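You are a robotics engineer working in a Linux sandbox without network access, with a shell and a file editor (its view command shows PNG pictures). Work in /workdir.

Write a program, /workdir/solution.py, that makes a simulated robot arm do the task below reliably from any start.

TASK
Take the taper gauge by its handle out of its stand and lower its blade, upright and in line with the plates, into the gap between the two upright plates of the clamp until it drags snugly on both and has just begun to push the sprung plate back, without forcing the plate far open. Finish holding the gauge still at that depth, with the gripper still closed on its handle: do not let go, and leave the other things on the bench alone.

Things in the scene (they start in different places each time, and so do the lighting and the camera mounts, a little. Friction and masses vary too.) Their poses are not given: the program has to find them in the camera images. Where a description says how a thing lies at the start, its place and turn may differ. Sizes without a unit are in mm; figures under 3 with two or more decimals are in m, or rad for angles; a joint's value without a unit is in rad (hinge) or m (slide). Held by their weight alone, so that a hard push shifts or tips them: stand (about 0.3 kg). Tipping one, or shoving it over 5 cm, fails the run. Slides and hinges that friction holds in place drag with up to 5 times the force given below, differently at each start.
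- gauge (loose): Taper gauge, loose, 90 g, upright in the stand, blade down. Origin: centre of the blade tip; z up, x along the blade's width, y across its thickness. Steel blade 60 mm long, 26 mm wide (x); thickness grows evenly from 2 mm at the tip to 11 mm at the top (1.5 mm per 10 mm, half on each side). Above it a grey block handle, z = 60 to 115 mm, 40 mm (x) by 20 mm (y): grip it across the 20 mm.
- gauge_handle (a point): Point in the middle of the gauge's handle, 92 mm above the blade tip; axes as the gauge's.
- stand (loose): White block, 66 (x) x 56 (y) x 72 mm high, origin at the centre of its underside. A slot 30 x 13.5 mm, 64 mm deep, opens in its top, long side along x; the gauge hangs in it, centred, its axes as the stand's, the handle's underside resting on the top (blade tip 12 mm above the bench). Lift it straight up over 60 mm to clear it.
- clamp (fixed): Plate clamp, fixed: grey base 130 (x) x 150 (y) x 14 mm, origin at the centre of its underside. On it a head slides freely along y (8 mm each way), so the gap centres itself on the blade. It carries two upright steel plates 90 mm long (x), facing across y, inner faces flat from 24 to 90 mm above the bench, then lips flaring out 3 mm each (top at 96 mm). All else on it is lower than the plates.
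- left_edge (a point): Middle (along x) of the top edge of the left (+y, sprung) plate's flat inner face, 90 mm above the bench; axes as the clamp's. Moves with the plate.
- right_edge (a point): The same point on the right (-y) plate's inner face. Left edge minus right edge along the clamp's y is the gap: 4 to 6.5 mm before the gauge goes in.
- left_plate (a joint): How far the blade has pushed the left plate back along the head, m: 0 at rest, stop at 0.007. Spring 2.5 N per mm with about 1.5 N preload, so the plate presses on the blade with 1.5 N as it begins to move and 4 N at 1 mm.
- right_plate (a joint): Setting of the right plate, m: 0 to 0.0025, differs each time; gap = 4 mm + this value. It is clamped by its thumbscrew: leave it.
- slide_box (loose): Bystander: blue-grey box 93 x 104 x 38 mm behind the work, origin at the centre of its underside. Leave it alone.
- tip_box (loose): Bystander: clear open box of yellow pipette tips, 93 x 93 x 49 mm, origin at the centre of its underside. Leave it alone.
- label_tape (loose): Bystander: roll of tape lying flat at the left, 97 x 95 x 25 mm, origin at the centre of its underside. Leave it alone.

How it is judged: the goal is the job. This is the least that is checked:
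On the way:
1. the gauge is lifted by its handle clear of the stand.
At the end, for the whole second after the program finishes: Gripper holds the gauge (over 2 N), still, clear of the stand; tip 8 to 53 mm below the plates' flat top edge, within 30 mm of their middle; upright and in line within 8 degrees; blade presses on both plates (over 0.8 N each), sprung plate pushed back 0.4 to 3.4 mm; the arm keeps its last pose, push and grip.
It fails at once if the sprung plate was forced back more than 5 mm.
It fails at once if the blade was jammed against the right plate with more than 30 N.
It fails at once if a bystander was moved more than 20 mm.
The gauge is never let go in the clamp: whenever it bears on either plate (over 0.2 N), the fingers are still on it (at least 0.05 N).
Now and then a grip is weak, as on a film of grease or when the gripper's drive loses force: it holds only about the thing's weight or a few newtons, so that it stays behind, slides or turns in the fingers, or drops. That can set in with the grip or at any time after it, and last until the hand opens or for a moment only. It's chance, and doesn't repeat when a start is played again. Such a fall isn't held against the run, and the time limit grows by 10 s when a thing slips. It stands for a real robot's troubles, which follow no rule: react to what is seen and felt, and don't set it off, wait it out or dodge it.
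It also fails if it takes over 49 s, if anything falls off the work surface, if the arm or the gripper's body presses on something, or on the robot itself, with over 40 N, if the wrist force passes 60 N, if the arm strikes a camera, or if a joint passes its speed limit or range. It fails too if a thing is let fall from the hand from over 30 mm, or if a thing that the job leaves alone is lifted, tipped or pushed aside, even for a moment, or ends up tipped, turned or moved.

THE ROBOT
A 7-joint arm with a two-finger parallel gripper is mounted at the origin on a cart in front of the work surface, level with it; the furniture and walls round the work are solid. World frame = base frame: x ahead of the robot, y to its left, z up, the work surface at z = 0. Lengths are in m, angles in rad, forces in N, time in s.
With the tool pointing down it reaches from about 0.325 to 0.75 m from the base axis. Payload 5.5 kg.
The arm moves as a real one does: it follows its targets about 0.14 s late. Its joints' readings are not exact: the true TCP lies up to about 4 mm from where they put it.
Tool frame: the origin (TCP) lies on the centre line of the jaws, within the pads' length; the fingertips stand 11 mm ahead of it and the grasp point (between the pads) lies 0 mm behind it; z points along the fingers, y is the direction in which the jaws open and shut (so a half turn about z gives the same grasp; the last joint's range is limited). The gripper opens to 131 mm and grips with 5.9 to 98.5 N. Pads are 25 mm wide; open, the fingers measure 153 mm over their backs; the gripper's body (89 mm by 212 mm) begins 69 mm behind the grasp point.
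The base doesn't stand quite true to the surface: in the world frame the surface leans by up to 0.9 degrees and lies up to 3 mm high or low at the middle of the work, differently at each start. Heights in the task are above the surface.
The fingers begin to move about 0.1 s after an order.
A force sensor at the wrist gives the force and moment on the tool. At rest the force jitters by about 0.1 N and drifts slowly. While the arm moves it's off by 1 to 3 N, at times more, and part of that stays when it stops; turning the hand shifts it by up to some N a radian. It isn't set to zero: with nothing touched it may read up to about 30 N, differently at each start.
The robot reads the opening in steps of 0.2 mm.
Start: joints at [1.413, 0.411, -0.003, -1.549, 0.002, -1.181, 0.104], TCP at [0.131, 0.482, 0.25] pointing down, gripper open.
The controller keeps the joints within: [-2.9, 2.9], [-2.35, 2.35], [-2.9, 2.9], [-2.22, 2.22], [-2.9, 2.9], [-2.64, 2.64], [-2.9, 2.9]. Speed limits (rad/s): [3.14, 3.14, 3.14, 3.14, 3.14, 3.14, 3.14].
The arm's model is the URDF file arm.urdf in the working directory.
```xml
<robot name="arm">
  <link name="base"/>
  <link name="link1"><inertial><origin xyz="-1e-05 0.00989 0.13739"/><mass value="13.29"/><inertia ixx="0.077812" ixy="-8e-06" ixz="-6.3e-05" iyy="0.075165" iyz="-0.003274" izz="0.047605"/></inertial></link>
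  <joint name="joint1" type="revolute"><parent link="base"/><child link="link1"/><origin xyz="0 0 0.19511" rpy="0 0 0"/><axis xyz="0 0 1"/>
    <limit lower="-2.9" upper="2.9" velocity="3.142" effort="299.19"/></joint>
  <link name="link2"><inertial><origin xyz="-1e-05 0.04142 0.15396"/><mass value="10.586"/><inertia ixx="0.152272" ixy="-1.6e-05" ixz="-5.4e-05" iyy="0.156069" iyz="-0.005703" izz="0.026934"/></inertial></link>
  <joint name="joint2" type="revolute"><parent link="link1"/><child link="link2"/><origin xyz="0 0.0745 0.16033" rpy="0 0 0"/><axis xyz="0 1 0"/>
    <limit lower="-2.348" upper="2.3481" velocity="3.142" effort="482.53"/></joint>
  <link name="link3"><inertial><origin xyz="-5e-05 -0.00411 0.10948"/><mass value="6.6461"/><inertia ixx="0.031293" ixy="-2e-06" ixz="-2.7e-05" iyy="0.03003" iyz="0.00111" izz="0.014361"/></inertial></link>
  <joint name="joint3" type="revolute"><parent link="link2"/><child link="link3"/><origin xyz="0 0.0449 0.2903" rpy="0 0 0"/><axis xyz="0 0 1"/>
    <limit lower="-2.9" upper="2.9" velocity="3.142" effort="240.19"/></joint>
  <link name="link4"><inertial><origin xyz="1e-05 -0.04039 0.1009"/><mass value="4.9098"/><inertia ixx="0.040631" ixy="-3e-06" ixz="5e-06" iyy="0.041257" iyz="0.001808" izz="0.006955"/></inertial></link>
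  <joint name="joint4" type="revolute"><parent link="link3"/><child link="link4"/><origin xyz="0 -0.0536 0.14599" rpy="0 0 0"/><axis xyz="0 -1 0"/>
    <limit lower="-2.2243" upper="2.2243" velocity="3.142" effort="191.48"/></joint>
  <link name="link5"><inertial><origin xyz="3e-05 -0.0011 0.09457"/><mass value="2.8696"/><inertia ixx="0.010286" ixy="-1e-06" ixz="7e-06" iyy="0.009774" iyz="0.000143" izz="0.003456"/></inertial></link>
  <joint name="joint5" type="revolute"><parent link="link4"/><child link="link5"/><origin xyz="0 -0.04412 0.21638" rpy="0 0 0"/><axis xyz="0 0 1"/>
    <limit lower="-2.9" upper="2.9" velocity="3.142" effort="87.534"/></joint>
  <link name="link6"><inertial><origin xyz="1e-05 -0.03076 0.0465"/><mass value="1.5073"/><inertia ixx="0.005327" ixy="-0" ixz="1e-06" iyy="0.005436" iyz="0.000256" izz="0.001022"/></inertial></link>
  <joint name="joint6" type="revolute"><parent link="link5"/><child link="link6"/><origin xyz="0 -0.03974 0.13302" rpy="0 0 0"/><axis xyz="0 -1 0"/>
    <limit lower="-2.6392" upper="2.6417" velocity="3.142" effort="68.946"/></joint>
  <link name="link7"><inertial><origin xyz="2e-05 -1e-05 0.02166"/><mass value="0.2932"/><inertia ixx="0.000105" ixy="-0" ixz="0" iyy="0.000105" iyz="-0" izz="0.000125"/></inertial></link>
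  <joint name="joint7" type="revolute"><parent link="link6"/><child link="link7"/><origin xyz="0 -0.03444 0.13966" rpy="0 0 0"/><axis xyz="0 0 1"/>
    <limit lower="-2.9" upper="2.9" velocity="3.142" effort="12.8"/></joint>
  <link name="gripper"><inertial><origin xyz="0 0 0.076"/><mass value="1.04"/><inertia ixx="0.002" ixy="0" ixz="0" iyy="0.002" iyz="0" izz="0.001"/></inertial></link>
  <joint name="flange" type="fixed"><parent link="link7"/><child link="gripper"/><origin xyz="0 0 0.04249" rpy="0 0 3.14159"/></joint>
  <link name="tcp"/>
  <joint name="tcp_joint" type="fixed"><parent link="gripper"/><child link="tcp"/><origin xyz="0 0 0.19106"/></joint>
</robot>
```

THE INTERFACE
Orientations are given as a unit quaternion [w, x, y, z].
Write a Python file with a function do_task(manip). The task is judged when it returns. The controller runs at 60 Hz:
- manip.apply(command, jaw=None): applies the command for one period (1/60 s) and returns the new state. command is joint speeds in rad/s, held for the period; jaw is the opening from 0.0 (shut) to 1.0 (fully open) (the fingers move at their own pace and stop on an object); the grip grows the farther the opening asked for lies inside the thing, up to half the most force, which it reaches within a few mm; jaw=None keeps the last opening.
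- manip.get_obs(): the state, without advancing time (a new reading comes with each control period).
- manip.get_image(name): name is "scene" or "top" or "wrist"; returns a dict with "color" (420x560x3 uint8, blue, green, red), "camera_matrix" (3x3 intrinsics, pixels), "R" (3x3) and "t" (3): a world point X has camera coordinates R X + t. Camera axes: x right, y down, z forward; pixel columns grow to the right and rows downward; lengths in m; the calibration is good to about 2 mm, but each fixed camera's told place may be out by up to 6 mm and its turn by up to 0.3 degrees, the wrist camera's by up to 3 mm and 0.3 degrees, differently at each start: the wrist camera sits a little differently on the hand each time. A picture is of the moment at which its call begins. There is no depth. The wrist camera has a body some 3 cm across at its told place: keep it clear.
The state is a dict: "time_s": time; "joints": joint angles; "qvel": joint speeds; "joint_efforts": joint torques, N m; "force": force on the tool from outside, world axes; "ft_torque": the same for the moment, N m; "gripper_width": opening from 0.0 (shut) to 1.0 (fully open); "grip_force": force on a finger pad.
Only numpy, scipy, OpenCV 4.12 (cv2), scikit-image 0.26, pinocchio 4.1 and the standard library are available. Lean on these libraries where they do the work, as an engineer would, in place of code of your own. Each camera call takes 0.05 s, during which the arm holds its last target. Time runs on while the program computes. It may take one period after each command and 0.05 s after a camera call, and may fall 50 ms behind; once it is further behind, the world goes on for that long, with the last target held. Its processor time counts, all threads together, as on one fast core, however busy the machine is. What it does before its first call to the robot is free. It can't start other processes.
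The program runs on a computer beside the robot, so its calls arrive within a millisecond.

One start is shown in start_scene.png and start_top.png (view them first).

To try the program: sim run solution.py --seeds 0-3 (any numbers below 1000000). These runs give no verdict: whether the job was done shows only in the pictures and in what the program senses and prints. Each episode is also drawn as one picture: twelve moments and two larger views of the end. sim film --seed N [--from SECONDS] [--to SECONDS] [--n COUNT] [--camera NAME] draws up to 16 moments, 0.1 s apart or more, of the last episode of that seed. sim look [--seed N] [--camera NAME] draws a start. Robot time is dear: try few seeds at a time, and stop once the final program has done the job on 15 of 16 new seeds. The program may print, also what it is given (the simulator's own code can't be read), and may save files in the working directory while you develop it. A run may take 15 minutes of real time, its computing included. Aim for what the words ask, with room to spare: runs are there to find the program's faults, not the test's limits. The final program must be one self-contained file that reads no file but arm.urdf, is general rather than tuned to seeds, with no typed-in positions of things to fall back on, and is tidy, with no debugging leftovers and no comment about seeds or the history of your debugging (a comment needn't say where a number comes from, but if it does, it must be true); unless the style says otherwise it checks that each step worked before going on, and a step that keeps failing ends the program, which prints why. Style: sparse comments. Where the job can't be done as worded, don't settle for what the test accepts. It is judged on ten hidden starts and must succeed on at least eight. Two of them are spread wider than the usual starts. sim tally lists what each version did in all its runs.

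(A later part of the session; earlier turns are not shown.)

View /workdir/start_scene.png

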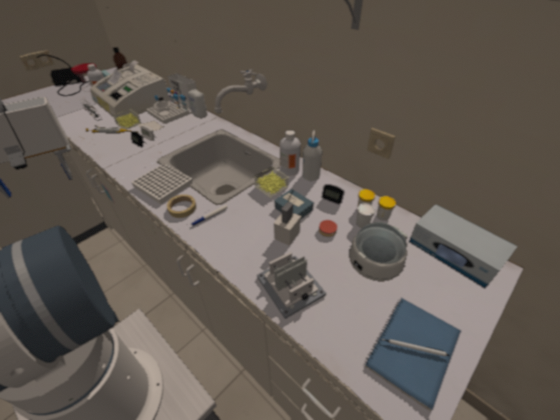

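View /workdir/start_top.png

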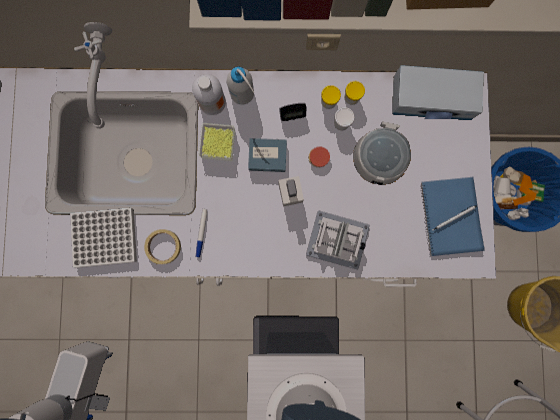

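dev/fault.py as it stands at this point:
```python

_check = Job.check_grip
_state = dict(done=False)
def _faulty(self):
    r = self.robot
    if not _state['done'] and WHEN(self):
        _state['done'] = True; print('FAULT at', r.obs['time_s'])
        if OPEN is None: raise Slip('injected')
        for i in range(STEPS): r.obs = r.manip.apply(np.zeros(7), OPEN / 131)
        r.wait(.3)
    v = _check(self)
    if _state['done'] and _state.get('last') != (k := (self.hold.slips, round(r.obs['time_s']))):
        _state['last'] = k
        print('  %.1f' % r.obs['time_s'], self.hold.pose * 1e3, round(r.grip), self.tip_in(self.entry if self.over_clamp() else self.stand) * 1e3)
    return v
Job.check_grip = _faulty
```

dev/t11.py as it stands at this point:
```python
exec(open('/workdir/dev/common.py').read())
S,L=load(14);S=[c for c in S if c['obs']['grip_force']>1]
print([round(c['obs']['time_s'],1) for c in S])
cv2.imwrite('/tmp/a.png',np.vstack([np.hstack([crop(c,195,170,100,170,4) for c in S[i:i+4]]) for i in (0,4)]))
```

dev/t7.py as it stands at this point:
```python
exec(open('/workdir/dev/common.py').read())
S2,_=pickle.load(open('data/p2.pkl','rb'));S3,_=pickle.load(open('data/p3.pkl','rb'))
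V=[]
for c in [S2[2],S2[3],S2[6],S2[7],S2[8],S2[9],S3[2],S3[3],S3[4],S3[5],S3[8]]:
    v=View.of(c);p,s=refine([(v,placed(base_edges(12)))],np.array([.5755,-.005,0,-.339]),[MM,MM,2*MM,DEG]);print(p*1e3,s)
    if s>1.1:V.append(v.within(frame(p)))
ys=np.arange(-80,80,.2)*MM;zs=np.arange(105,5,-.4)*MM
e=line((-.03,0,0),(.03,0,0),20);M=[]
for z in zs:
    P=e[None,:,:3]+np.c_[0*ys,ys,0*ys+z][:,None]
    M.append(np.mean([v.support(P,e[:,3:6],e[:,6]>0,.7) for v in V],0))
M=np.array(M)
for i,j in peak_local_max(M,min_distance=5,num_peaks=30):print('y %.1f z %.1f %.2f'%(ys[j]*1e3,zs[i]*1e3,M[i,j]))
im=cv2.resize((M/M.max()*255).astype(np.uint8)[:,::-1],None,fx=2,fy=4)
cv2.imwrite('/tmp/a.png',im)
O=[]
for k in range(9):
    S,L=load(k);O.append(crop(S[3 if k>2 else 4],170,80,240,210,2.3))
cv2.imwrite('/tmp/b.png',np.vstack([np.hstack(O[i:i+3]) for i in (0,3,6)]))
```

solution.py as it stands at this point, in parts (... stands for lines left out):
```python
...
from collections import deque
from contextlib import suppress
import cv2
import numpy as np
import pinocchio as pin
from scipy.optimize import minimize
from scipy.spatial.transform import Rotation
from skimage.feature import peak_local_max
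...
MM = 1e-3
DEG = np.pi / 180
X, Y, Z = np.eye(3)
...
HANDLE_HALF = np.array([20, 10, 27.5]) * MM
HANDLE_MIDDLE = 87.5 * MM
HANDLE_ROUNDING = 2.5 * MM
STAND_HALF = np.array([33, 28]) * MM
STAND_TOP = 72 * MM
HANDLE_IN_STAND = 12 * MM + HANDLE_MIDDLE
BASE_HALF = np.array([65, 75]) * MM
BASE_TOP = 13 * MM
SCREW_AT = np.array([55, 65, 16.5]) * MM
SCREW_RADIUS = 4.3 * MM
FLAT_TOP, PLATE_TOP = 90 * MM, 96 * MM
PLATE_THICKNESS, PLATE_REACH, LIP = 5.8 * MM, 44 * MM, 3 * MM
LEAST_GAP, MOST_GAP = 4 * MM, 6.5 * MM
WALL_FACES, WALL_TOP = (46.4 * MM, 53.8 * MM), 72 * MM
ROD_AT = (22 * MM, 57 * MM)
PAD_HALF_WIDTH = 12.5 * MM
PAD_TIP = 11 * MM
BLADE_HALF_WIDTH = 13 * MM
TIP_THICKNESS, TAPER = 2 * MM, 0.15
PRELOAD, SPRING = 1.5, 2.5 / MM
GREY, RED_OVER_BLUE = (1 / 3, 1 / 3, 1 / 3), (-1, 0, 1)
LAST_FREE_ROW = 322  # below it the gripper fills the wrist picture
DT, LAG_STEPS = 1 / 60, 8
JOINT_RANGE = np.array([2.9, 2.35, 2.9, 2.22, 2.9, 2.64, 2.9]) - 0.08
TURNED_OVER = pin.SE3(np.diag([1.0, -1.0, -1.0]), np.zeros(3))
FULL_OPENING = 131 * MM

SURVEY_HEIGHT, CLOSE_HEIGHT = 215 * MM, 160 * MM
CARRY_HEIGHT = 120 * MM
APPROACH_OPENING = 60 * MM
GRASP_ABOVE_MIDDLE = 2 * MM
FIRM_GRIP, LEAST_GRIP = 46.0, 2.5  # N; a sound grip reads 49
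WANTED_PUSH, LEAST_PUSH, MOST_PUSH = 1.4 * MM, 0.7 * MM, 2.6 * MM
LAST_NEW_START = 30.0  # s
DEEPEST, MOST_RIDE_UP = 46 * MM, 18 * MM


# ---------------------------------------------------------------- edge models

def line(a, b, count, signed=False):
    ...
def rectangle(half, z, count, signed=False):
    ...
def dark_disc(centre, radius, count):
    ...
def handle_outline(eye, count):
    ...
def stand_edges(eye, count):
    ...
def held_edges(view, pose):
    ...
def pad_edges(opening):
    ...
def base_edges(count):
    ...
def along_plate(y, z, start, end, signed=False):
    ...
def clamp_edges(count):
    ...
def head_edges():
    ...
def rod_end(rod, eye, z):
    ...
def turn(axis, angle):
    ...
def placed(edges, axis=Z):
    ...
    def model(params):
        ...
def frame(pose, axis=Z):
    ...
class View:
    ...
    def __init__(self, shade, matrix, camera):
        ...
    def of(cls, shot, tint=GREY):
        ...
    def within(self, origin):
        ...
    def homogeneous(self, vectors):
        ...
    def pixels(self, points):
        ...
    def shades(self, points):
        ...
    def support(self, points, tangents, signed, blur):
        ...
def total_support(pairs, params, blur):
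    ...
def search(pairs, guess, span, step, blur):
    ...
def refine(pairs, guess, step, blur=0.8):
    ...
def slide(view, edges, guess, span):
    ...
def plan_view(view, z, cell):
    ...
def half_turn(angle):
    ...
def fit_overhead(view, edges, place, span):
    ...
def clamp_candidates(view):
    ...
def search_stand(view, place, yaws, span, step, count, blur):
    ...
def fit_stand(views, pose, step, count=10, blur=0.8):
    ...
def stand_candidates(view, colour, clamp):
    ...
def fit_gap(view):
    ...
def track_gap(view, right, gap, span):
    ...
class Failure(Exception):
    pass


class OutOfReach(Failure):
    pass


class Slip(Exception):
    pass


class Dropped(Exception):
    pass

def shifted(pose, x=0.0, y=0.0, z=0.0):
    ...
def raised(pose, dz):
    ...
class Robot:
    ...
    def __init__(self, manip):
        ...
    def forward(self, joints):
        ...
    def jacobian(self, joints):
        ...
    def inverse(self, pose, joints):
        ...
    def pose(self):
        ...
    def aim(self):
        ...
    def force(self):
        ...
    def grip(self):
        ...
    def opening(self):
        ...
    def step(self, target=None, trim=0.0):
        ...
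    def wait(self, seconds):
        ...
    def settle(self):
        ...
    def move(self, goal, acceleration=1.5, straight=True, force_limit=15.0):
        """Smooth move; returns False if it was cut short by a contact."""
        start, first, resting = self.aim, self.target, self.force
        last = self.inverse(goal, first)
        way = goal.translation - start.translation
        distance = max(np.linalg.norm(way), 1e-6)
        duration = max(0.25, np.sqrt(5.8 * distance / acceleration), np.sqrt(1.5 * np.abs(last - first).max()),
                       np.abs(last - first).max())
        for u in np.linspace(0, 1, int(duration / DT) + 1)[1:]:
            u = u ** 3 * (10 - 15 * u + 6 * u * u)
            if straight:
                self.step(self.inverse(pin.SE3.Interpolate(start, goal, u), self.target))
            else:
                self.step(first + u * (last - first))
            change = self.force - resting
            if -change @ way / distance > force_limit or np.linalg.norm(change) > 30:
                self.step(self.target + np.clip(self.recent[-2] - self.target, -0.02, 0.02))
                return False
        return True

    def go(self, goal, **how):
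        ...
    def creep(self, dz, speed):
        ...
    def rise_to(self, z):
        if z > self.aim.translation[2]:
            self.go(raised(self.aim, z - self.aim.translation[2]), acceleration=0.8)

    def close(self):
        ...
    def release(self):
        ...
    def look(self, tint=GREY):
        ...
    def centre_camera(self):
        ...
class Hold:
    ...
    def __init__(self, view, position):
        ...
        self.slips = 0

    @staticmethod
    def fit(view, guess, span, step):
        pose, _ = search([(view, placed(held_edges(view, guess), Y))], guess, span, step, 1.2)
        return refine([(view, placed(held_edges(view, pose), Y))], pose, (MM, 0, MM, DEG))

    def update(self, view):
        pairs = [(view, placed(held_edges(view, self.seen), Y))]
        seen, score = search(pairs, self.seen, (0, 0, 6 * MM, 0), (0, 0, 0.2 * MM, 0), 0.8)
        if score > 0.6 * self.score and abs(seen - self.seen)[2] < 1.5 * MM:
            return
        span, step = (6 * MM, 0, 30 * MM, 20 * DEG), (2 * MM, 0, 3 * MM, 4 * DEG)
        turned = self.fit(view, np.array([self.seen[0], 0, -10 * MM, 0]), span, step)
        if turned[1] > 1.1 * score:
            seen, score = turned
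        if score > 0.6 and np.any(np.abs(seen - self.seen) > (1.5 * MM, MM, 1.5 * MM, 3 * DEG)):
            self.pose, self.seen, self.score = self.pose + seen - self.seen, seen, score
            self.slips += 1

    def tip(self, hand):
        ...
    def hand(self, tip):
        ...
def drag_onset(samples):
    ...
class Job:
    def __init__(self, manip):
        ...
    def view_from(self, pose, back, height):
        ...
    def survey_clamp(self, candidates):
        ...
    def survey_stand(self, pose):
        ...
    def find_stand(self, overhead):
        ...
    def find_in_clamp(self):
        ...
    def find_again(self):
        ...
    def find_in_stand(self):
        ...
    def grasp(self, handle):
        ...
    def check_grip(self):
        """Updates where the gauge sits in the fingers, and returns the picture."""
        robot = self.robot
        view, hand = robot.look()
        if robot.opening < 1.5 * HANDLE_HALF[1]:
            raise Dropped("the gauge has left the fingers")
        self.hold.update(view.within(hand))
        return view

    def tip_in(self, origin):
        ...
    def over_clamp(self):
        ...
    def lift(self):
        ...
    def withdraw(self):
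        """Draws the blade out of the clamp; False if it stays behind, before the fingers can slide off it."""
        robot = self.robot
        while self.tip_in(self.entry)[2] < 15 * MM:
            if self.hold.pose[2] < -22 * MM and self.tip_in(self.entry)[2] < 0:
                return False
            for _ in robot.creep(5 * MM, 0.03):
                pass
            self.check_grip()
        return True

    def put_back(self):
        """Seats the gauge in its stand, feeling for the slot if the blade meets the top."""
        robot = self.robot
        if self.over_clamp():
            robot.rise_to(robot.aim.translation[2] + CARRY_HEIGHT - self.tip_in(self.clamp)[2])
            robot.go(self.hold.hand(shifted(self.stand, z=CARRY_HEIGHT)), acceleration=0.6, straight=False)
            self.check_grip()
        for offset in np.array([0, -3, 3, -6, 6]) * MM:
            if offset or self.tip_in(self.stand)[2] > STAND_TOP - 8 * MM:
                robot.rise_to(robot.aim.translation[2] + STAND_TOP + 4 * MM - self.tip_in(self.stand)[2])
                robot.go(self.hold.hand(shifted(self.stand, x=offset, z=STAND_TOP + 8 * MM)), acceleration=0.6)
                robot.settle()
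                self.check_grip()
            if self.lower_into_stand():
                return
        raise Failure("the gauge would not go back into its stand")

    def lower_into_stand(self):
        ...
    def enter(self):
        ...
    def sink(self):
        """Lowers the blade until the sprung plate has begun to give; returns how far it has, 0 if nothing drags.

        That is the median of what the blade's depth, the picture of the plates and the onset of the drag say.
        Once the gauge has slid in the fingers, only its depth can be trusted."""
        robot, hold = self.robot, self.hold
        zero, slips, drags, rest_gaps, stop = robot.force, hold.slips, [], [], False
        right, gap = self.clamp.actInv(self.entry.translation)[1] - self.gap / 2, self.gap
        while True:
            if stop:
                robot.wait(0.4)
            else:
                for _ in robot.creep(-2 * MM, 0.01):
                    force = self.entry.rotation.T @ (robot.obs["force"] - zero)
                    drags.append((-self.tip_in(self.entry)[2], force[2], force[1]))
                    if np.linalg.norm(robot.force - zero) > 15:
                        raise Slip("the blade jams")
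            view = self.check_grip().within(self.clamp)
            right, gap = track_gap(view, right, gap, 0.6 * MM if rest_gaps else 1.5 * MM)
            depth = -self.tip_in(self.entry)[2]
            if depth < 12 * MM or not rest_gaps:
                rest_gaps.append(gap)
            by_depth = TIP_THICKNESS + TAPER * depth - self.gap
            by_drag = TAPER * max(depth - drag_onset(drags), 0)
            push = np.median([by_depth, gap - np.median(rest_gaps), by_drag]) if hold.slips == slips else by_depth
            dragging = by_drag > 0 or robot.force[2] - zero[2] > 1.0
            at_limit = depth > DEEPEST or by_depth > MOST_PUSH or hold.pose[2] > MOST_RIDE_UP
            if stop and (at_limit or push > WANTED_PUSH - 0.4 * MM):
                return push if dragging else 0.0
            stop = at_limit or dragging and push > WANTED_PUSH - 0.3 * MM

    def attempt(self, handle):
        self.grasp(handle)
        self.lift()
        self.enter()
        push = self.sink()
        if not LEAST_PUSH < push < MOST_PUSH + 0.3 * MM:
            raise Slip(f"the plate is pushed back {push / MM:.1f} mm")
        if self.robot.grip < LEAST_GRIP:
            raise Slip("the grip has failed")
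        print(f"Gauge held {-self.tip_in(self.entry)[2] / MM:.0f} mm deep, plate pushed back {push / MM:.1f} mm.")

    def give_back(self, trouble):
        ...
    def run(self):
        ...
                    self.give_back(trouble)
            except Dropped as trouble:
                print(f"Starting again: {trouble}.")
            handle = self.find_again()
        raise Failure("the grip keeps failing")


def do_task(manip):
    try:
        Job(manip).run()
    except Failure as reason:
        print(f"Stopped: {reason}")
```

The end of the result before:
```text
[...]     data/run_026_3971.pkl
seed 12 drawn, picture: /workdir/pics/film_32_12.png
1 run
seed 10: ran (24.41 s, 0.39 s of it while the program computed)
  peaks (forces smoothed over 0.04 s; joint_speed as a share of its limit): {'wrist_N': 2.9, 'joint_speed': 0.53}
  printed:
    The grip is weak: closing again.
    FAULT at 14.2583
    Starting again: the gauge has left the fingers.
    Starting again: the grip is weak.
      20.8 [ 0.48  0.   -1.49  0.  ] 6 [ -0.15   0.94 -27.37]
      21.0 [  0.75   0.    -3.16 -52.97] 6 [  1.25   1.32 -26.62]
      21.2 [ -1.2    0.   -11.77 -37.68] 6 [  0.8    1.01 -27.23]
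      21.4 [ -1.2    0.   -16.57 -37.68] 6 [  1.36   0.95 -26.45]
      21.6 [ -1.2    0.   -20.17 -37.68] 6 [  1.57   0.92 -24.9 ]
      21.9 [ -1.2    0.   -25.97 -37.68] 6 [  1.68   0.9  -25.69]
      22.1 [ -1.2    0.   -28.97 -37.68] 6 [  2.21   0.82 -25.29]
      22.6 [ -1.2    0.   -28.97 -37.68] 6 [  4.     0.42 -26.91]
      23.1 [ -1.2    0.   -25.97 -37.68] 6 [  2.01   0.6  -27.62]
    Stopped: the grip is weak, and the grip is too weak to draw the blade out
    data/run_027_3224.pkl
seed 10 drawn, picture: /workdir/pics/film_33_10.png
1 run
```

```bash
cd /workdir; python3 - <<'E'
s=open('solution.py').read()
def rep(a,b):
    global s
    assert a in s,a
    s=s.replace(a,b)
rep("np.clip(self.recent[-2] - self.target","np.clip(self.recent[0] - self.target")
rep("z - self.aim.translation[2]), acceleration=0.8)","z - self.aim.translation[2]), acceleration=0.8, force_limit=30)")
rep('''acceleration=0.6)
                robot.settle()
''','''acceleration=0.3)
                robot.settle()
                robot.settle()
''')
rep('''        while self.tip_in(self.entry)[2] < 15 * MM:
            if self.hold.pose[2] < -22 * MM and self.tip_in(self.entry)[2] < 0:
''','''        lowest = max(self.hold.pose[2] - 8 * MM, -30 * MM)
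        while self.tip_in(self.entry)[2] < 15 * MM:
            if self.hold.pose[2] < lowest and self.tip_in(self.entry)[2] < 0:
''')
rep('''        Once the gauge has slid in the fingers, only its depth can be trusted."""
        robot, hold = self.robot, self.hold
        zero, slips, drags, rest_gaps, stop = robot.force, hold.slips, [], [], False
''','''        If the gauge slides in the fingers, or is in the gap already, only its depth can be trusted."""
        robot, hold = self.robot, self.hold
        zero, slips, drags, rest_gaps, stop = robot.force, hold.slips, [], [], False
        from_top, lowest_in_hand = self.tip_in(self.entry)[2] > -8 * MM, hold.pose[2]
''')
rep('''            push = np.median([by_depth, gap - np.median(rest_gaps), by_drag]) if hold.slips == slips else by_depth
            dragging = by_drag > 0 or robot.force[2] - zero[2] > 1.0
''','''            by_sight = gap - np.median(rest_gaps)
            push = np.median([by_depth, by_sight, by_drag]) if from_top and hold.slips == slips else by_depth
            lowest_in_hand = min(lowest_in_hand, hold.pose[2])
            dragging = by_drag > 0 or robot.force[2] - zero[2] > 1.0 or hold.pose[2] > lowest_in_hand + 3 * MM
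''')
i=s.index("    def attempt");j=s.index("def do_task")
s=s[:i]+'''    def finish(self):
        push = self.sink()
        if not LEAST_PUSH < push < MOST_PUSH + 0.3 * MM:
            raise Slip(f"the plate is pushed back {push / MM:.1f} mm")
        if self.robot.grip < LEAST_GRIP:
            raise Slip("the grip has failed")
        print(f"Gauge held {-self.tip_in(self.entry)[2] / MM:.0f} mm deep, plate pushed back {push / MM:.1f} mm.")

    def attempt(self, handle):
        """One go from grasp to finish; False once the gauge has been put back in its stand for another."""
        try:
            self.grasp(handle)
            if self.robot.grip > FIRM_GRIP or not self.over_clamp():
                self.lift()
                self.enter()
            self.finish()
            return True
        except Slip as trouble:
            if self.over_clamp() and self.robot.obs["time_s"] > LAST_NEW_START + SLIP_ALLOWANCE * (self.hold.slips > 0):
                raise Failure(f"{trouble}, and there is no time to start again") from None
            print(f"Starting again: {trouble}.")
        if self.over_clamp() and not self.withdraw():
            print("The grip is too weak to draw the blade out: pressing on.")
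            self.finish()
            return True
        self.put_back()
        return False

    def run(self):
        self.robot.centre_camera()
        overhead = View.of(self.overhead)
        self.survey_clamp(clamp_candidates(overhead))
        handle = self.find_stand(overhead)
        for _ in range(4):
            try:
                if self.attempt(handle):
                    return
            except Dropped:
                print("Starting again: the gauge has left the fingers.")
            handle = self.find_again()
        raise Failure("the grip keeps failing")


'''+s[j:]
rep('raise Dropped("the gauge has left the fingers")','raise Dropped')
rep("class Slip(Exception)","class Slip(Failure)")
rep("LAST_NEW_START = 30.0  # s","LAST_NEW_START, SLIP_ALLOWANCE = 24.0, 10.0  # s")
open('solution.py','w').write(s)
E
awk 'length>120' solution.py
mk(){ cat solution.py dev/fault.py dev/rec.py > dev/$1.py; printf "WHEN=lambda s: $2\nSTEPS=$3\nOPEN=$4\n" >> dev/$1.py; }
mk f1 "s.tip_in(s.stand)[2]>.1" 5 20.4
mk f2 "s.over_clamp() and s.tip_in(s.entry)[2]<.0" 25 40
sed -i 's/        for i in range(STEPS): r.obs/        r.jaw=OPEN\/131\n&/; s/^        r.wait(.3)$/        r.go(raised(r.aim,.025)); r.close()/' dev/f2.py
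sim run dev/f1.py --seeds 7,14;  sim run dev/f2.py --seeds 10
```

```text
seed 7: ran (35.73 s, 0.66 s of it while the program computed)
  peaks (forces smoothed over 0.04 s; joint_speed as a share of its limit): {'wrist_N': 15.49, 'joint_speed': 0.53}
  printed:
    FAULT at 9.625
      10.0 [ -0.43   0.   -31.45  15.06] 49 [-0.26  0.99 87.36]
    Starting again: the grip is weak.
      11.4 [ -0.43   0.   -31.45  15.06] 49 [ 1.76  0.8  79.66]
      12.4 [ -0.43   0.   -31.45  15.06] 49 [ 1.52  0.73 70.4 ]
      13.1 [ -0.43   0.   -31.45  15.06] 49 [ 2.27  0.19 68.19]
      15.1 [ -0.43   0.   -31.45  15.06] 49 [-1.23  1.25 80.51]
      16.1 [ -0.43   0.   -31.45  15.06] 49 [-1.2   0.85 70.06]
      17.0 [ -0.43   0.   -31.45  15.06] 49 [-1.4   0.61 62.72]
      17.9 [ -0.43   0.   -31.45  15.06] 49 [-1.43  0.97 37.31]
      18.8 [ -0.43   0.   -31.45  15.06] 49 [-1.53  1.03 14.16]
    The grip is weak: closing again.
      25.4 [ 0.5  0.  -1.6  0. ] 49 [ 0.83  1.39 31.06]
      26.4 [ 0.5  0.  -1.6  0. ] 49 [  1.26   1.59 117.94]
      28.4 [ 0.5  0.  -4.8  0. ] 49 [ 1.44 -0.52 26.04]
      30.4 [ 0.5  0.  -4.8  0. ] 49 [ 0.91 -0.67 -3.11]
      30.7 [ 0.5  0.  -4.8  0. ] 49 [ 1.1  -0.46 -5.06]
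      31.7 [ 0.5  0.  -4.8  0. ] 49 [  1.03  -0.15 -13.04]
      32.7 [ 0.5  0.  -4.8  0. ] 49 [  1.    -0.19 -20.96]
      33.7 [ 0.5  0.  -4.8  0. ] 49 [  0.99  -0.18 -28.85]
    Gauge held 32 mm deep, plate pushed back 1.3 mm.
    data/run_029_2938.pkl
seed 14: ran (32.24 s, 0.76 s of it while the program computed)
  peaks (forces smoothed over 0.04 s; joint_speed as a share of its limit): {'wrist_N': 2.88, 'joint_speed': 0.59}
  printed:
    FAULT at 9.6583
      10.0 [  0.3    0.   -28.23   1.6 ] 49 [ 1.67  1.07 92.73]
    Starting again: the grip is weak.
      12.0 [  0.3    0.   -28.23   1.6 ] 49 [ 0.58  0.16 78.9 ]
      12.9 [  0.3    0.   -28.23   1.6 ] 49 [ 1.92 -0.21 72.  ]
      13.9 [  0.3    0.   -28.23   1.6 ] 49 [ 1.7   0.12 62.63]
      14.9 [  0.3    0.   -28.23   1.6 ] 49 [ 1.7   0.42 37.3 ]
      15.8 [  0.3    0.   -28.23   1.6 ] 49 [ 1.7   0.43 14.21]
      21.4 [ 0.52  0.   -1.54  0.  ] 49 [ 1.11 -0.13 31.34]
      22.4 [ 0.52  0.   -1.54  0.  ] 49 [  1.47  -0.06 120.67]
      24.4 [ 0.52  0.   -1.54  0.  ] 49 [ 0.48 -1.32 29.13]
      26.4 [ 0.52  0.   -1.54  0.  ] 49 [ 0.61 -0.79 -2.7 ]
      26.7 [ 0.52  0.   -1.54  0.  ] 49 [ 0.83 -0.81 -4.66]
      27.7 [ 0.52  0.   -1.54  0.  ] 49 [  0.78  -0.78 -12.65]
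      28.7 [ 0.52  0.   -1.54  0.  ] 49 [  0.75  -0.74 -20.58]
      29.7 [ 0.52  0.   -1.54  0.  ] 49 [  0.81  -0.81 -28.43]
      30.9 [ 0.52  0.   -1.54  0.  ] 49 [  0.7   -0.56 -35.74]
    Gauge held 36 mm deep, plate pushed back 1.4 mm.
    data/run_028_6490.pkl
seed 7 drawn, picture: /workdir/pics/film_35_7.png
seed 14 drawn, picture: /workdir/pics/film_35_14.png
2 run
seed 10: ran (28.36 s, 0.74 s of it while the program computed)
  peaks (forces smoothed over 0.04 s; joint_speed as a share of its limit): {'wrist_N': 2.91, 'joint_speed': 0.53}
  printed:
    FAULT at 13.6583
    Starting again: the gauge has left the fingers.
      20.5 [ 0.36  0.   -1.59  0.  ] 49 [-0.53  0.6  -8.08]
      21.9 [ 0.36  0.   -1.59  0.  ] 49 [ 1.35 -0.32 29.62]
      23.6 [ 0.36  0.   -1.59  0.  ] 49 [ 0.62 -0.42 -3.27]
      24.6 [ 0.36  0.   -1.59  0.  ] 49 [  0.76  -0.41 -11.2 ]
      25.6 [ 0.36  0.   -1.59  0.  ] 49 [  0.8   -0.44 -19.05]
      26.6 [ 0.36  0.   -1.59  0.  ] 49 [  0.71  -0.47 -27.01]
    Gauge held 28 mm deep, plate pushed back 1.5 mm.
    data/run_030_3491.pkl
seed 10 drawn, picture: /workdir/pics/film_36_10.png
1 run
```

```bash
cd /workdir; cat > dev/t12.py <<'E'
exec(open('/workdir/dev/common.py').read());exec(open('solution.py').read())
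md=pin.buildModelFromUrdf('arm.urdf');d=md.createData()
def hand(c):
    pin.framesForwardKinematics(md,d,c['obs']['joints']);return d.oMf[md.getFrameId('tcp')]*TURNED_OVER
for k in [0,1,2,4,5,6,7,8,9,10,11,12,13]+list(range(16,24))+[25,29]:
    S,L=load(k);c=S[1];v=View.of(c,RED_OVER_BLUE).within(hand(c));pr=[(v,placed(pad_edges(.131)))]
    o,_=search(pr,np.zeros(4),(5*MM,5*MM,6*MM,0),(MM,MM,2*MM,0),1.2);o,_=refine(pr,o,(MM,MM,MM,0));H=None;R=[]
    for c in S[2:]:
        if c['obs']['grip_force']<2:H=None;R=[];continue
        v=View.of(c).within(hand(c));v.camera.translation-=o[1]*Y
        if H is None:H=Hold(v,np.array([0,0,-1.5*MM]))
        e=held_edges(v,H.seen);r=[]
        for E in (e,e[e[:,6]>0]):
            p,s=search([(v,placed(E,Y))],H.seen,(0,0,6*MM,0),(0,0,.2*MM,0),.8);r+=[(p-H.seen)[2]*1e3,s]
        R.append(r)
    R=np.array(R);print(k,'all',R[:,0].min().round(1),R[:,0].max().round(1),(R[:,1].min()/H.score).round(2),'| signed first',R[0,2].round(1),(R[:,2]-R[0,2]).min().round(1),(R[:,2]-R[0,2]).max().round(1),R[:,3].min().round(2))
E
python3 dev/t12.py
```

```text
0 all -0.4 -0.2 0.74 | signed first 0.0 -0.8 0.0 1.24
1 all -0.8 0.4 0.7 | signed first -0.2 -3.0 0.0 0.94
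2 all -0.4 0.4 0.8 | signed first 0.0 -1.4 0.2 1.48
4 all 0.0 0.8 0.86 | signed first 0.2 0.0 0.2 1.65
5 all -2.0 1.0 0.66 | signed first 0.4 -3.8 1.4 0.37
6 all -0.2 0.4 0.78 | signed first -0.6 -0.2 0.4 1.72
7 all -1.0 0.2 0.71 | signed first -0.2 -1.0 0.6 0.91
8 all 0.0 0.4 0.87 | signed first 0.2 0.0 0.2 1.76
9 all -1.4 0.8 0.73 | signed first 0.0 -6.0 0.2 0.64
10 all -0.4 0.4 0.77 | signed first 0.0 -0.6 0.2 1.74
11 all -0.2 0.4 0.75 | signed first 0.0 -6.0 0.2 1.08
12 all -0.4 0.0 0.82 | signed first -0.2 -1.2 0.0 1.58
13 all 0.0 0.6 0.67 | signed first -0.2 -1.2 1.6 0.2
16 all -0.4 0.2 0.85 | signed first -0.2 -0.8 0.0 1.88
17 all -0.6 0.4 0.69 | signed first 0.0 -6.0 0.6 1.01
18 all -0.4 0.6 0.84 | signed first -0.2 -1.0 0.2 1.31
19 all -0.4 0.2 0.76 | signed first 0.0 -6.0 0.2 1.23
20 all -0.4 0.2 0.81 | signed first -0.2 -0.6 0.2 1.49
21 all -0.6 0.2 0.75 | signed first -0.2 -0.2 0.4 0.93
22 all -0.4 0.6 0.9 | signed first 0.0 -0.6 0.4 1.14
23 all -1.2 0.2 0.83 | signed first 0.0 -2.6 0.0 1.33
25 all -0.4 0.0 0.77 | signed first -0.4 -5.6 0.0 1.63
29 all -3.6 0.0 0.72 | signed first 0.0 -2.6 0.0 1.56
```

```bash
cd /workdir; python3 - <<'E'
s=open('/workdir/dev/t12.py').read()
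i=s.index("        e=held_edges")
s=s[:i].replace("[0,1,2,4,5,6,7,8,9,10,11,12,13]+list(range(16,24))+[25,29]","[5,9,23,29,14,15,27]")+'''        pr=[(v,placed(held_edges(v,H.seen),Y))];p,s=search(pr,H.seen,(0,0,6*MM,0),(0,0,.2*MM,0),.8);s0=total_support(pr,H.seen[None],.8)[0]
        if abs(p-H.seen)[2]>.001:print(k,'%.1f dz %.1f ratio %.2f rel %.2f'%(c['obs']['time_s'],(p-H.seen)[2]*1e3,s/s0,s/H.score))
        if k in(14,15,27):H.update(v)
'''
exec(s)
E
```

```text
5 9.1 dz -2.2 ratio 1.07 rel 0.94
5 15.4 dz -2.0 ratio 1.15 rel 0.98
9 15.8 dz -1.4 ratio 1.00 rel 0.73
9 16.6 dz -1.2 ratio 1.03 rel 0.77
23 8.4 dz -1.2 ratio 1.05 rel 0.90
29 10.0 dz -6.0 ratio 1.27 rel 0.46
29 11.4 dz -6.0 ratio 1.36 rel 0.45
29 12.4 dz -6.0 ratio 1.24 rel 0.40
29 13.1 dz -6.0 ratio 1.30 rel 0.40
29 15.1 dz -5.2 ratio 1.31 rel 0.44
29 16.1 dz -6.0 ratio 1.37 rel 0.43
29 17.0 dz -6.0 ratio 1.28 rel 0.39
29 17.9 dz -6.0 ratio 1.19 rel 0.35
29 18.8 dz -5.0 ratio 1.18 rel 0.35
29 28.4 dz -3.2 ratio 1.15 rel 0.81
29 30.4 dz -2.2 ratio 1.20 rel 0.77
29 30.7 dz -3.4 ratio 1.14 rel 0.75
29 30.9 dz -2.6 ratio 1.17 rel 0.76
29 31.2 dz -2.4 ratio 1.20 rel 0.75
29 31.4 dz -2.0 ratio 1.18 rel 0.73
29 31.7 dz -3.2 ratio 1.17 rel 0.75
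29 31.9 dz -2.0 ratio 1.20 rel 0.74
29 32.2 dz -3.6 ratio 1.18 rel 0.73
29 32.4 dz -3.4 ratio 1.19 rel 0.73
29 32.7 dz -2.6 ratio 1.21 rel 0.73
29 32.9 dz -1.8 ratio 1.17 rel 0.73
29 33.2 dz -3.2 ratio 1.19 rel 0.75
29 33.4 dz -2.4 ratio 1.18 rel 0.74
29 33.7 dz -1.8 ratio 1.17 rel 0.73
29 33.9 dz -3.2 ratio 1.18 rel 0.72
29 34.4 dz -1.8 ratio 1.18 rel 0.72
14 8.2 dz -3.2 ratio 1.20 rel 0.85
14 8.9 dz 1.2 ratio 1.06 rel 0.89
14 15.9 dz -6.0 ratio 1.22 rel 0.53
15 13.9 dz -5.6 ratio 1.20 rel 0.29
15 14.4 dz 2.6 ratio 1.46 rel 0.97
15 14.8 dz 1.4 ratio 1.17 rel 1.01
15 15.1 dz 2.4 ratio 1.54 rel 1.03
15 15.3 dz 1.6 ratio 1.33 rel 1.01
15 15.6 dz 2.2 ratio 1.48 rel 0.99
15 15.8 dz 2.0 ratio 1.46 rel 0.99
15 16.1 dz 2.0 ratio 1.52 rel 1.03
15 16.4 dz 2.0 ratio 1.54 rel 1.02
15 16.6 dz 2.2 ratio 1.50 rel 0.99
15 16.9 dz 2.0 ratio 1.45 rel 1.01
15 17.1 dz 2.0 ratio 1.40 rel 0.99
15 17.4 dz 1.8 ratio 1.10 rel 0.90
15 17.6 dz 1.8 ratio 1.12 rel 1.00
15 17.9 dz 2.0 ratio 1.14 rel 0.98
15 18.1 dz 2.2 ratio 1.12 rel 0.99
15 18.4 dz 2.0 ratio 1.11 rel 1.01
15 18.6 dz 2.4 ratio 1.14 rel 0.98
15 18.9 dz 1.8 ratio 1.08 rel 0.99
15 19.1 dz 2.4 ratio 1.10 rel 0.99
15 19.4 dz 1.8 ratio 1.07 rel 0.99
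15 19.6 dz 1.8 ratio 1.10 rel 0.98
15 19.9 dz 1.2 ratio 1.03 rel 0.94
15 20.1 dz 2.6 ratio 1.35 rel 0.89
15 20.4 dz 3.0 ratio 1.29 rel 1.00
15 20.6 dz 1.6 ratio 1.09 rel 0.96
15 20.9 dz 2.4 ratio 1.11 rel 0.97
15 21.1 dz 1.8 ratio 1.09 rel 0.97
15 21.4 dz 2.2 ratio 1.13 rel 0.98
15 21.8 dz 1.0 ratio 1.03 rel 0.94
27 9.1 dz -1.6 ratio 1.02 rel 0.94
27 10.1 dz 1.8 ratio 1.05 rel 1.19
27 21.0 dz -4.2 ratio 1.62 rel 0.90
27 21.2 dz -4.0 ratio 1.54 rel 0.91
27 21.4 dz -4.8 ratio 1.67 rel 0.96
27 21.6 dz -4.2 ratio 1.57 rel 0.97
27 21.9 dz -5.2 ratio 2.39 rel 1.14
27 22.1 dz -3.0 ratio 1.62 rel 0.97
27 22.6 dz 1.6 ratio 1.18 rel 0.90
27 23.1 dz 1.6 ratio 1.36 rel 0.83
```

```bash
cd /workdir; python3 - <<'E'
s=open('solution.py').read()
def rep(a,b):
    global s
    assert a in s,a
    s=s.replace(a,b)
rep('''    def update(self, view):
''','''    def update(self, view, firm):
        """Follows a slip. Shadows can mimic a small slide down, so under a firm grip it takes a larger one."""
''')
rep("abs(seen - self.seen)[2] < 1.5 * MM:","(-4 if firm else -1.5) * MM < (seen - self.seen)[2] < 1.5 * MM:")
rep("self.hold.update(view.within(hand))","self.hold.update(view.within(hand), robot.grip > FIRM_GRIP)")
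open('solution.py','w').write(s)
E
awk 'length>120' solution.py; grep -n -i "dbg\|seed" solution.py; sim run solution.py --seeds 2000-2007 | grep -v drawn
```

```text
seed 2000: ran (19.57 s, 0.64 s of it while the program computed)
  peaks (forces smoothed over 0.04 s; joint_speed as a share of its limit): {'wrist_N': 2.63, 'joint_speed': 0.57}
  printed:
    Gauge held 34 mm deep, plate pushed back 1.5 mm.
seed 2001: ran (18.97 s, 0.78 s of it while the program computed)
  peaks (forces smoothed over 0.04 s; joint_speed as a share of its limit): {'wrist_N': 2.99, 'joint_speed': 0.57}
  printed:
    Gauge held 32 mm deep, plate pushed back 1.5 mm.
seed 2002: ran (18.9 s, 0.67 s of it while the program computed)
  peaks (forces smoothed over 0.04 s; joint_speed as a share of its limit): {'wrist_N': 2.75, 'joint_speed': 0.53}
  printed:
    Gauge held 30 mm deep, plate pushed back 1.3 mm.
seed 2003: ran (20.34 s, 0.59 s of it while the program computed)
  peaks (forces smoothed over 0.04 s; joint_speed as a share of its limit): {'wrist_N': 3.47, 'joint_speed': 0.6}
  printed:
    The grip is weak: closing again.
    Gauge held 26 mm deep, plate pushed back 1.4 mm.
seed 2004: ran (17.84 s, 0.47 s of it while the program computed)
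  peaks (forces smoothed over 0.04 s; joint_speed as a share of its limit): {'wrist_N': 2.7, 'joint_speed': 0.45}
  printed:
    Gauge held 26 mm deep, plate pushed back 1.3 mm.
seed 2005: ran (18.7 s, 0.7 s of it while the program computed)
  peaks (forces smoothed over 0.04 s; joint_speed as a share of its limit): {'wrist_N': 2.32, 'joint_speed': 0.45}
  printed:
    Gauge held 34 mm deep, plate pushed back 1.5 mm.
seed 2006: ran (19.2 s, 0.53 s of it while the program computed)
  peaks (forces smoothed over 0.04 s; joint_speed as a share of its limit): {'wrist_N': 2.59, 'joint_speed': 0.42}
  printed:
    Gauge held 40 mm deep, plate pushed back 1.6 mm.
seed 2007: ran (19.32 s, 0.74 s of it while the program computed)
  peaks (forces smoothed over 0.04 s; joint_speed as a share of its limit): {'wrist_N': 2.7, 'joint_speed': 0.55}
  printed:
    Gauge held 36 mm deep, plate pushed back 1.3 mm.
8 run
```

```bash
cd /workdir; sim run solution.py --seeds 2008-2015 | grep -v drawn; sim tally solution.py; python3 - <<'E'
import cv2,glob,numpy as np
F=[sorted(glob.glob(f'pics/film_*_{s}.png'))[-1] for s in range(2000,2016)]
I=[cv2.imread(f) for f in F]
cv2.imwrite('/tmp/a.png',np.vstack([np.hstack([cv2.resize(i[775:1010,140:400],None,fx=1.55,fy=1.55) for i in I[k:k+4]]) for k in range(0,16,4)]))
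cv2.imwrite('/tmp/b.png',np.vstack([np.hstack([np.hstack([i[60:200,90:230],i[510:650,990:1130]]).repeat(3,0).repeat(3,1)[::2,::2] for i in I[k:k+4]]) for k in range(0,16,4)]))
E
```

View /tmp/a.png

View /tmp/b.png

```text
seed 2008: ran (18.21 s, 0.57 s of it while the program computed)
  peaks (forces smoothed over 0.04 s; joint_speed as a share of its limit): {'wrist_N': 2.69, 'joint_speed': 0.51}
  printed:
    Gauge held 38 mm deep, plate pushed back 1.4 mm.
seed 2009: ran (19.42 s, 0.35 s of it while the program computed)
  peaks (forces smoothed over 0.04 s; joint_speed as a share of its limit): {'wrist_N': 2.9, 'joint_speed': 0.44}
  printed:
    Gauge held 38 mm deep, plate pushed back 1.6 mm.
seed 2010: ran (19.45 s, 0.53 s of it while the program computed)
  peaks (forces smoothed over 0.04 s; joint_speed as a share of its limit): {'wrist_N': 2.47, 'joint_speed': 0.46}
  printed:
    The grip is weak: closing again.
    Gauge held 37 mm deep, plate pushed back 1.5 mm.
seed 2011: ran (18.28 s, 0.55 s of it while the program computed)
  peaks (forces smoothed over 0.04 s; joint_speed as a share of its limit): {'wrist_N': 2.42, 'joint_speed': 0.6}
  printed:
    Gauge held 28 mm deep, plate pushed back 1.5 mm.
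seed 2012: ran (18.27 s, 0.7 s of it while the program computed)
  peaks (forces smoothed over 0.04 s; joint_speed as a share of its limit): {'wrist_N': 2.52, 'joint_speed': 0.45}
  printed:
    Gauge held 26 mm deep, plate pushed back 1.5 mm.
seed 2013: ran (20.22 s, 0.98 s of it while the program computed)
  peaks (forces smoothed over 0.04 s; joint_speed as a share of its limit): {'wrist_N': 2.75, 'joint_speed': 0.46}
  printed:
    Gauge held 38 mm deep, plate pushed back 1.3 mm.
seed 2014: ran (17.81 s, 0.46 s of it while the program computed)
  peaks (forces smoothed over 0.04 s; joint_speed as a share of its limit): {'wrist_N': 2.53, 'joint_speed': 0.48}
  printed:
    Gauge held 28 mm deep, plate pushed back 1.8 mm.
seed 2015: ran (18.14 s, 0.44 s of it while the program computed)
  peaks (forces smoothed over 0.04 s; joint_speed as a share of its limit): {'wrist_N': 2.53, 'joint_speed': 0.59}
  printed:
    Gauge held 30 mm deep, plate pushed back 1.6 mm.
8 run
versions 1-5: 13 runs
version 6, dev/try2.py: 1 runs, on seeds 52; peak wrist force 23 N, highest fall 0 mm, largest shift of a thing to be left alone 0 mm
version 7, dev/try.py: 5 runs, on seeds 5,24,30,45,52; peak wrist force 3 N, highest fall 0 mm, largest shift of a thing to be left alone 0 mm
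version 8, dev/f1.py: 1 runs, on seeds 7; peak wrist force 18 N, highest fall 2 mm, largest shift of a thing to be left alone 0 mm
version 9, dev/f2.py: 1 runs, on seeds 9; peak wrist force 3 N, highest fall 12 mm, largest shift of a thing to be left alone 0 mm
version 10, dev/try.py: 8 runs, on seeds 100-107; peak wrist force 3 N, highest fall 0 mm, largest shift of a thing to be left alone 0 mm
version 11, dev/f1.py: 1 runs, on seeds 7; peak wrist force 20 N, highest fall 0 mm, largest shift of a thing to be left alone 0 mm
version 12, dev/f3.py: 1 runs, on seeds 11; peak wrist force 2 N, highest fall 0 mm, largest shift of a thing to be left alone 0 mm
version 13, dev/f4.py: 1 runs, on seeds 12; peak wrist force 3 N, highest fall 0 mm, largest shift of a thing to be left alone 0 mm
version 14, dev/f2.py: 1 runs, on seeds 10; peak wrist force 3 N, highest fall 9 mm, largest shift of a thing to be left alone 0 mm
version 15, dev/f1.py: 2 runs, on seeds 7,14; peak wrist force 16 N, highest fall 6 mm, largest shift of a thing to be left alone 0 mm
version 16, dev/f2.py: 1 runs, on seeds 10; peak wrist force 3 N, highest fall 9 mm, largest shift of a thing to be left alone 0 mm
version 17, solution.py as it stands: 16 runs, on seeds 2000-2015; peak wrist force 4 N, highest fall 0 mm, largest shift of a thing to be left alone 0 mm
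```

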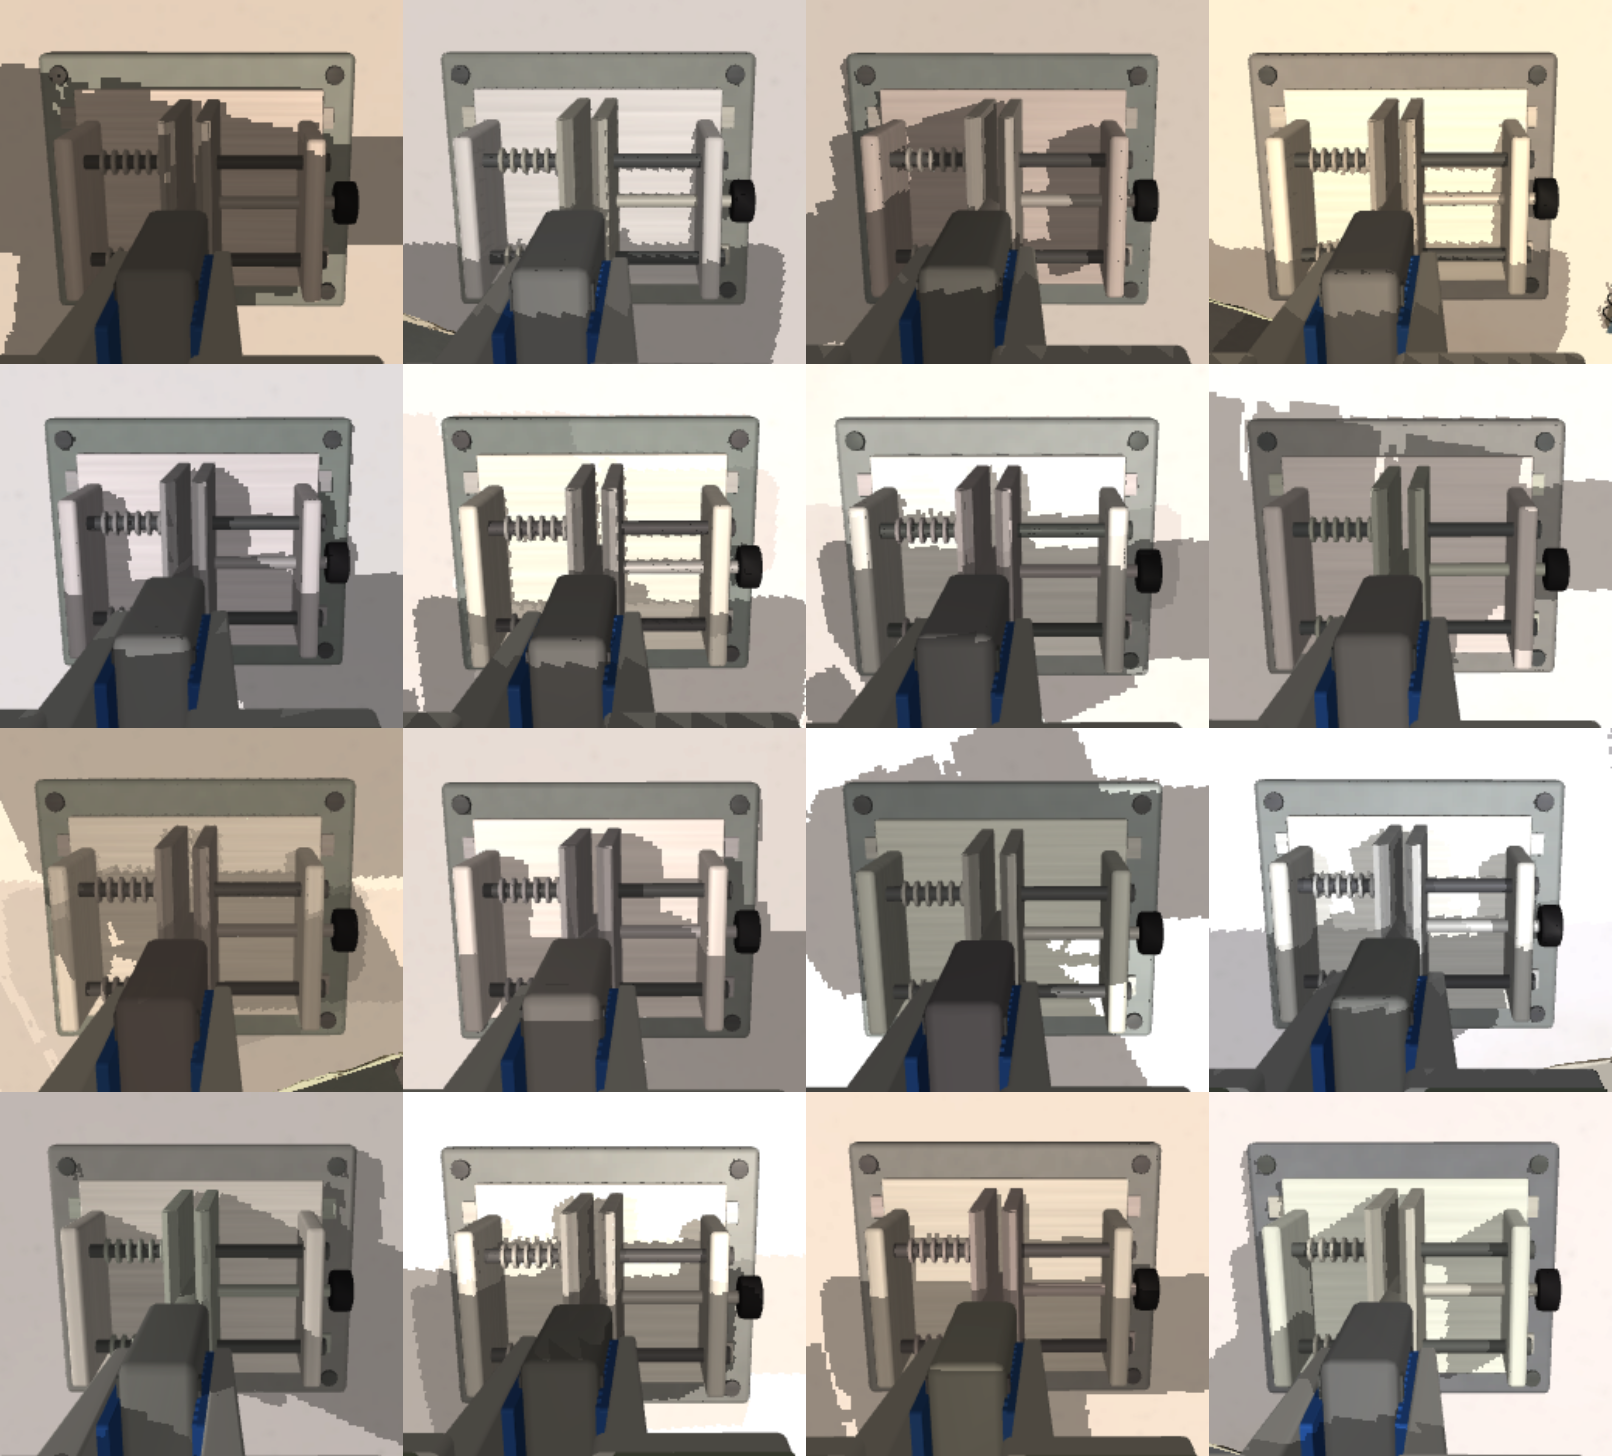

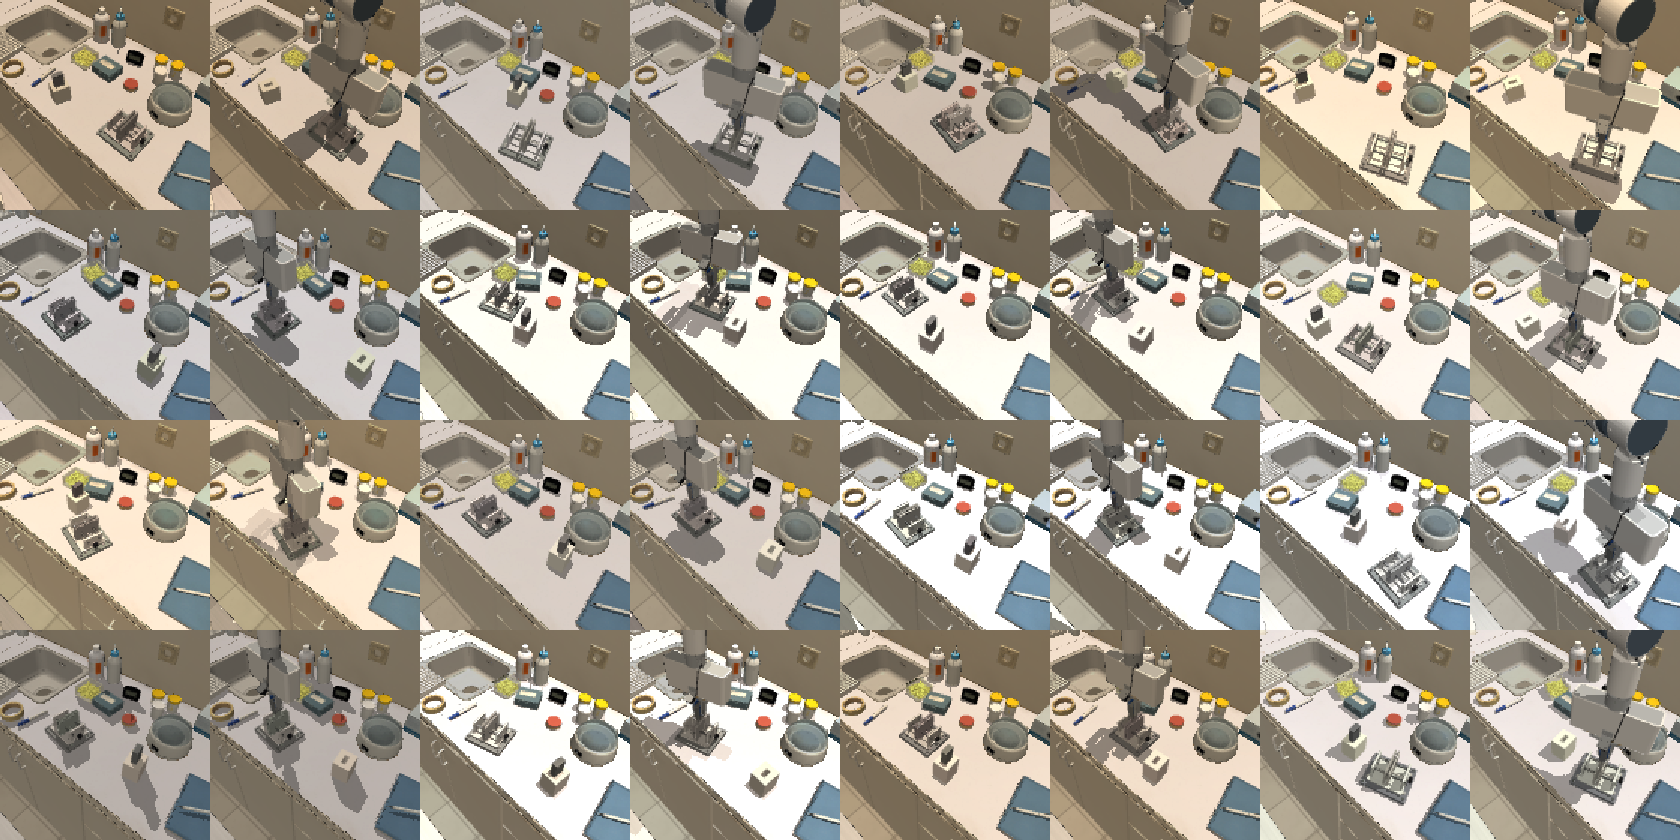

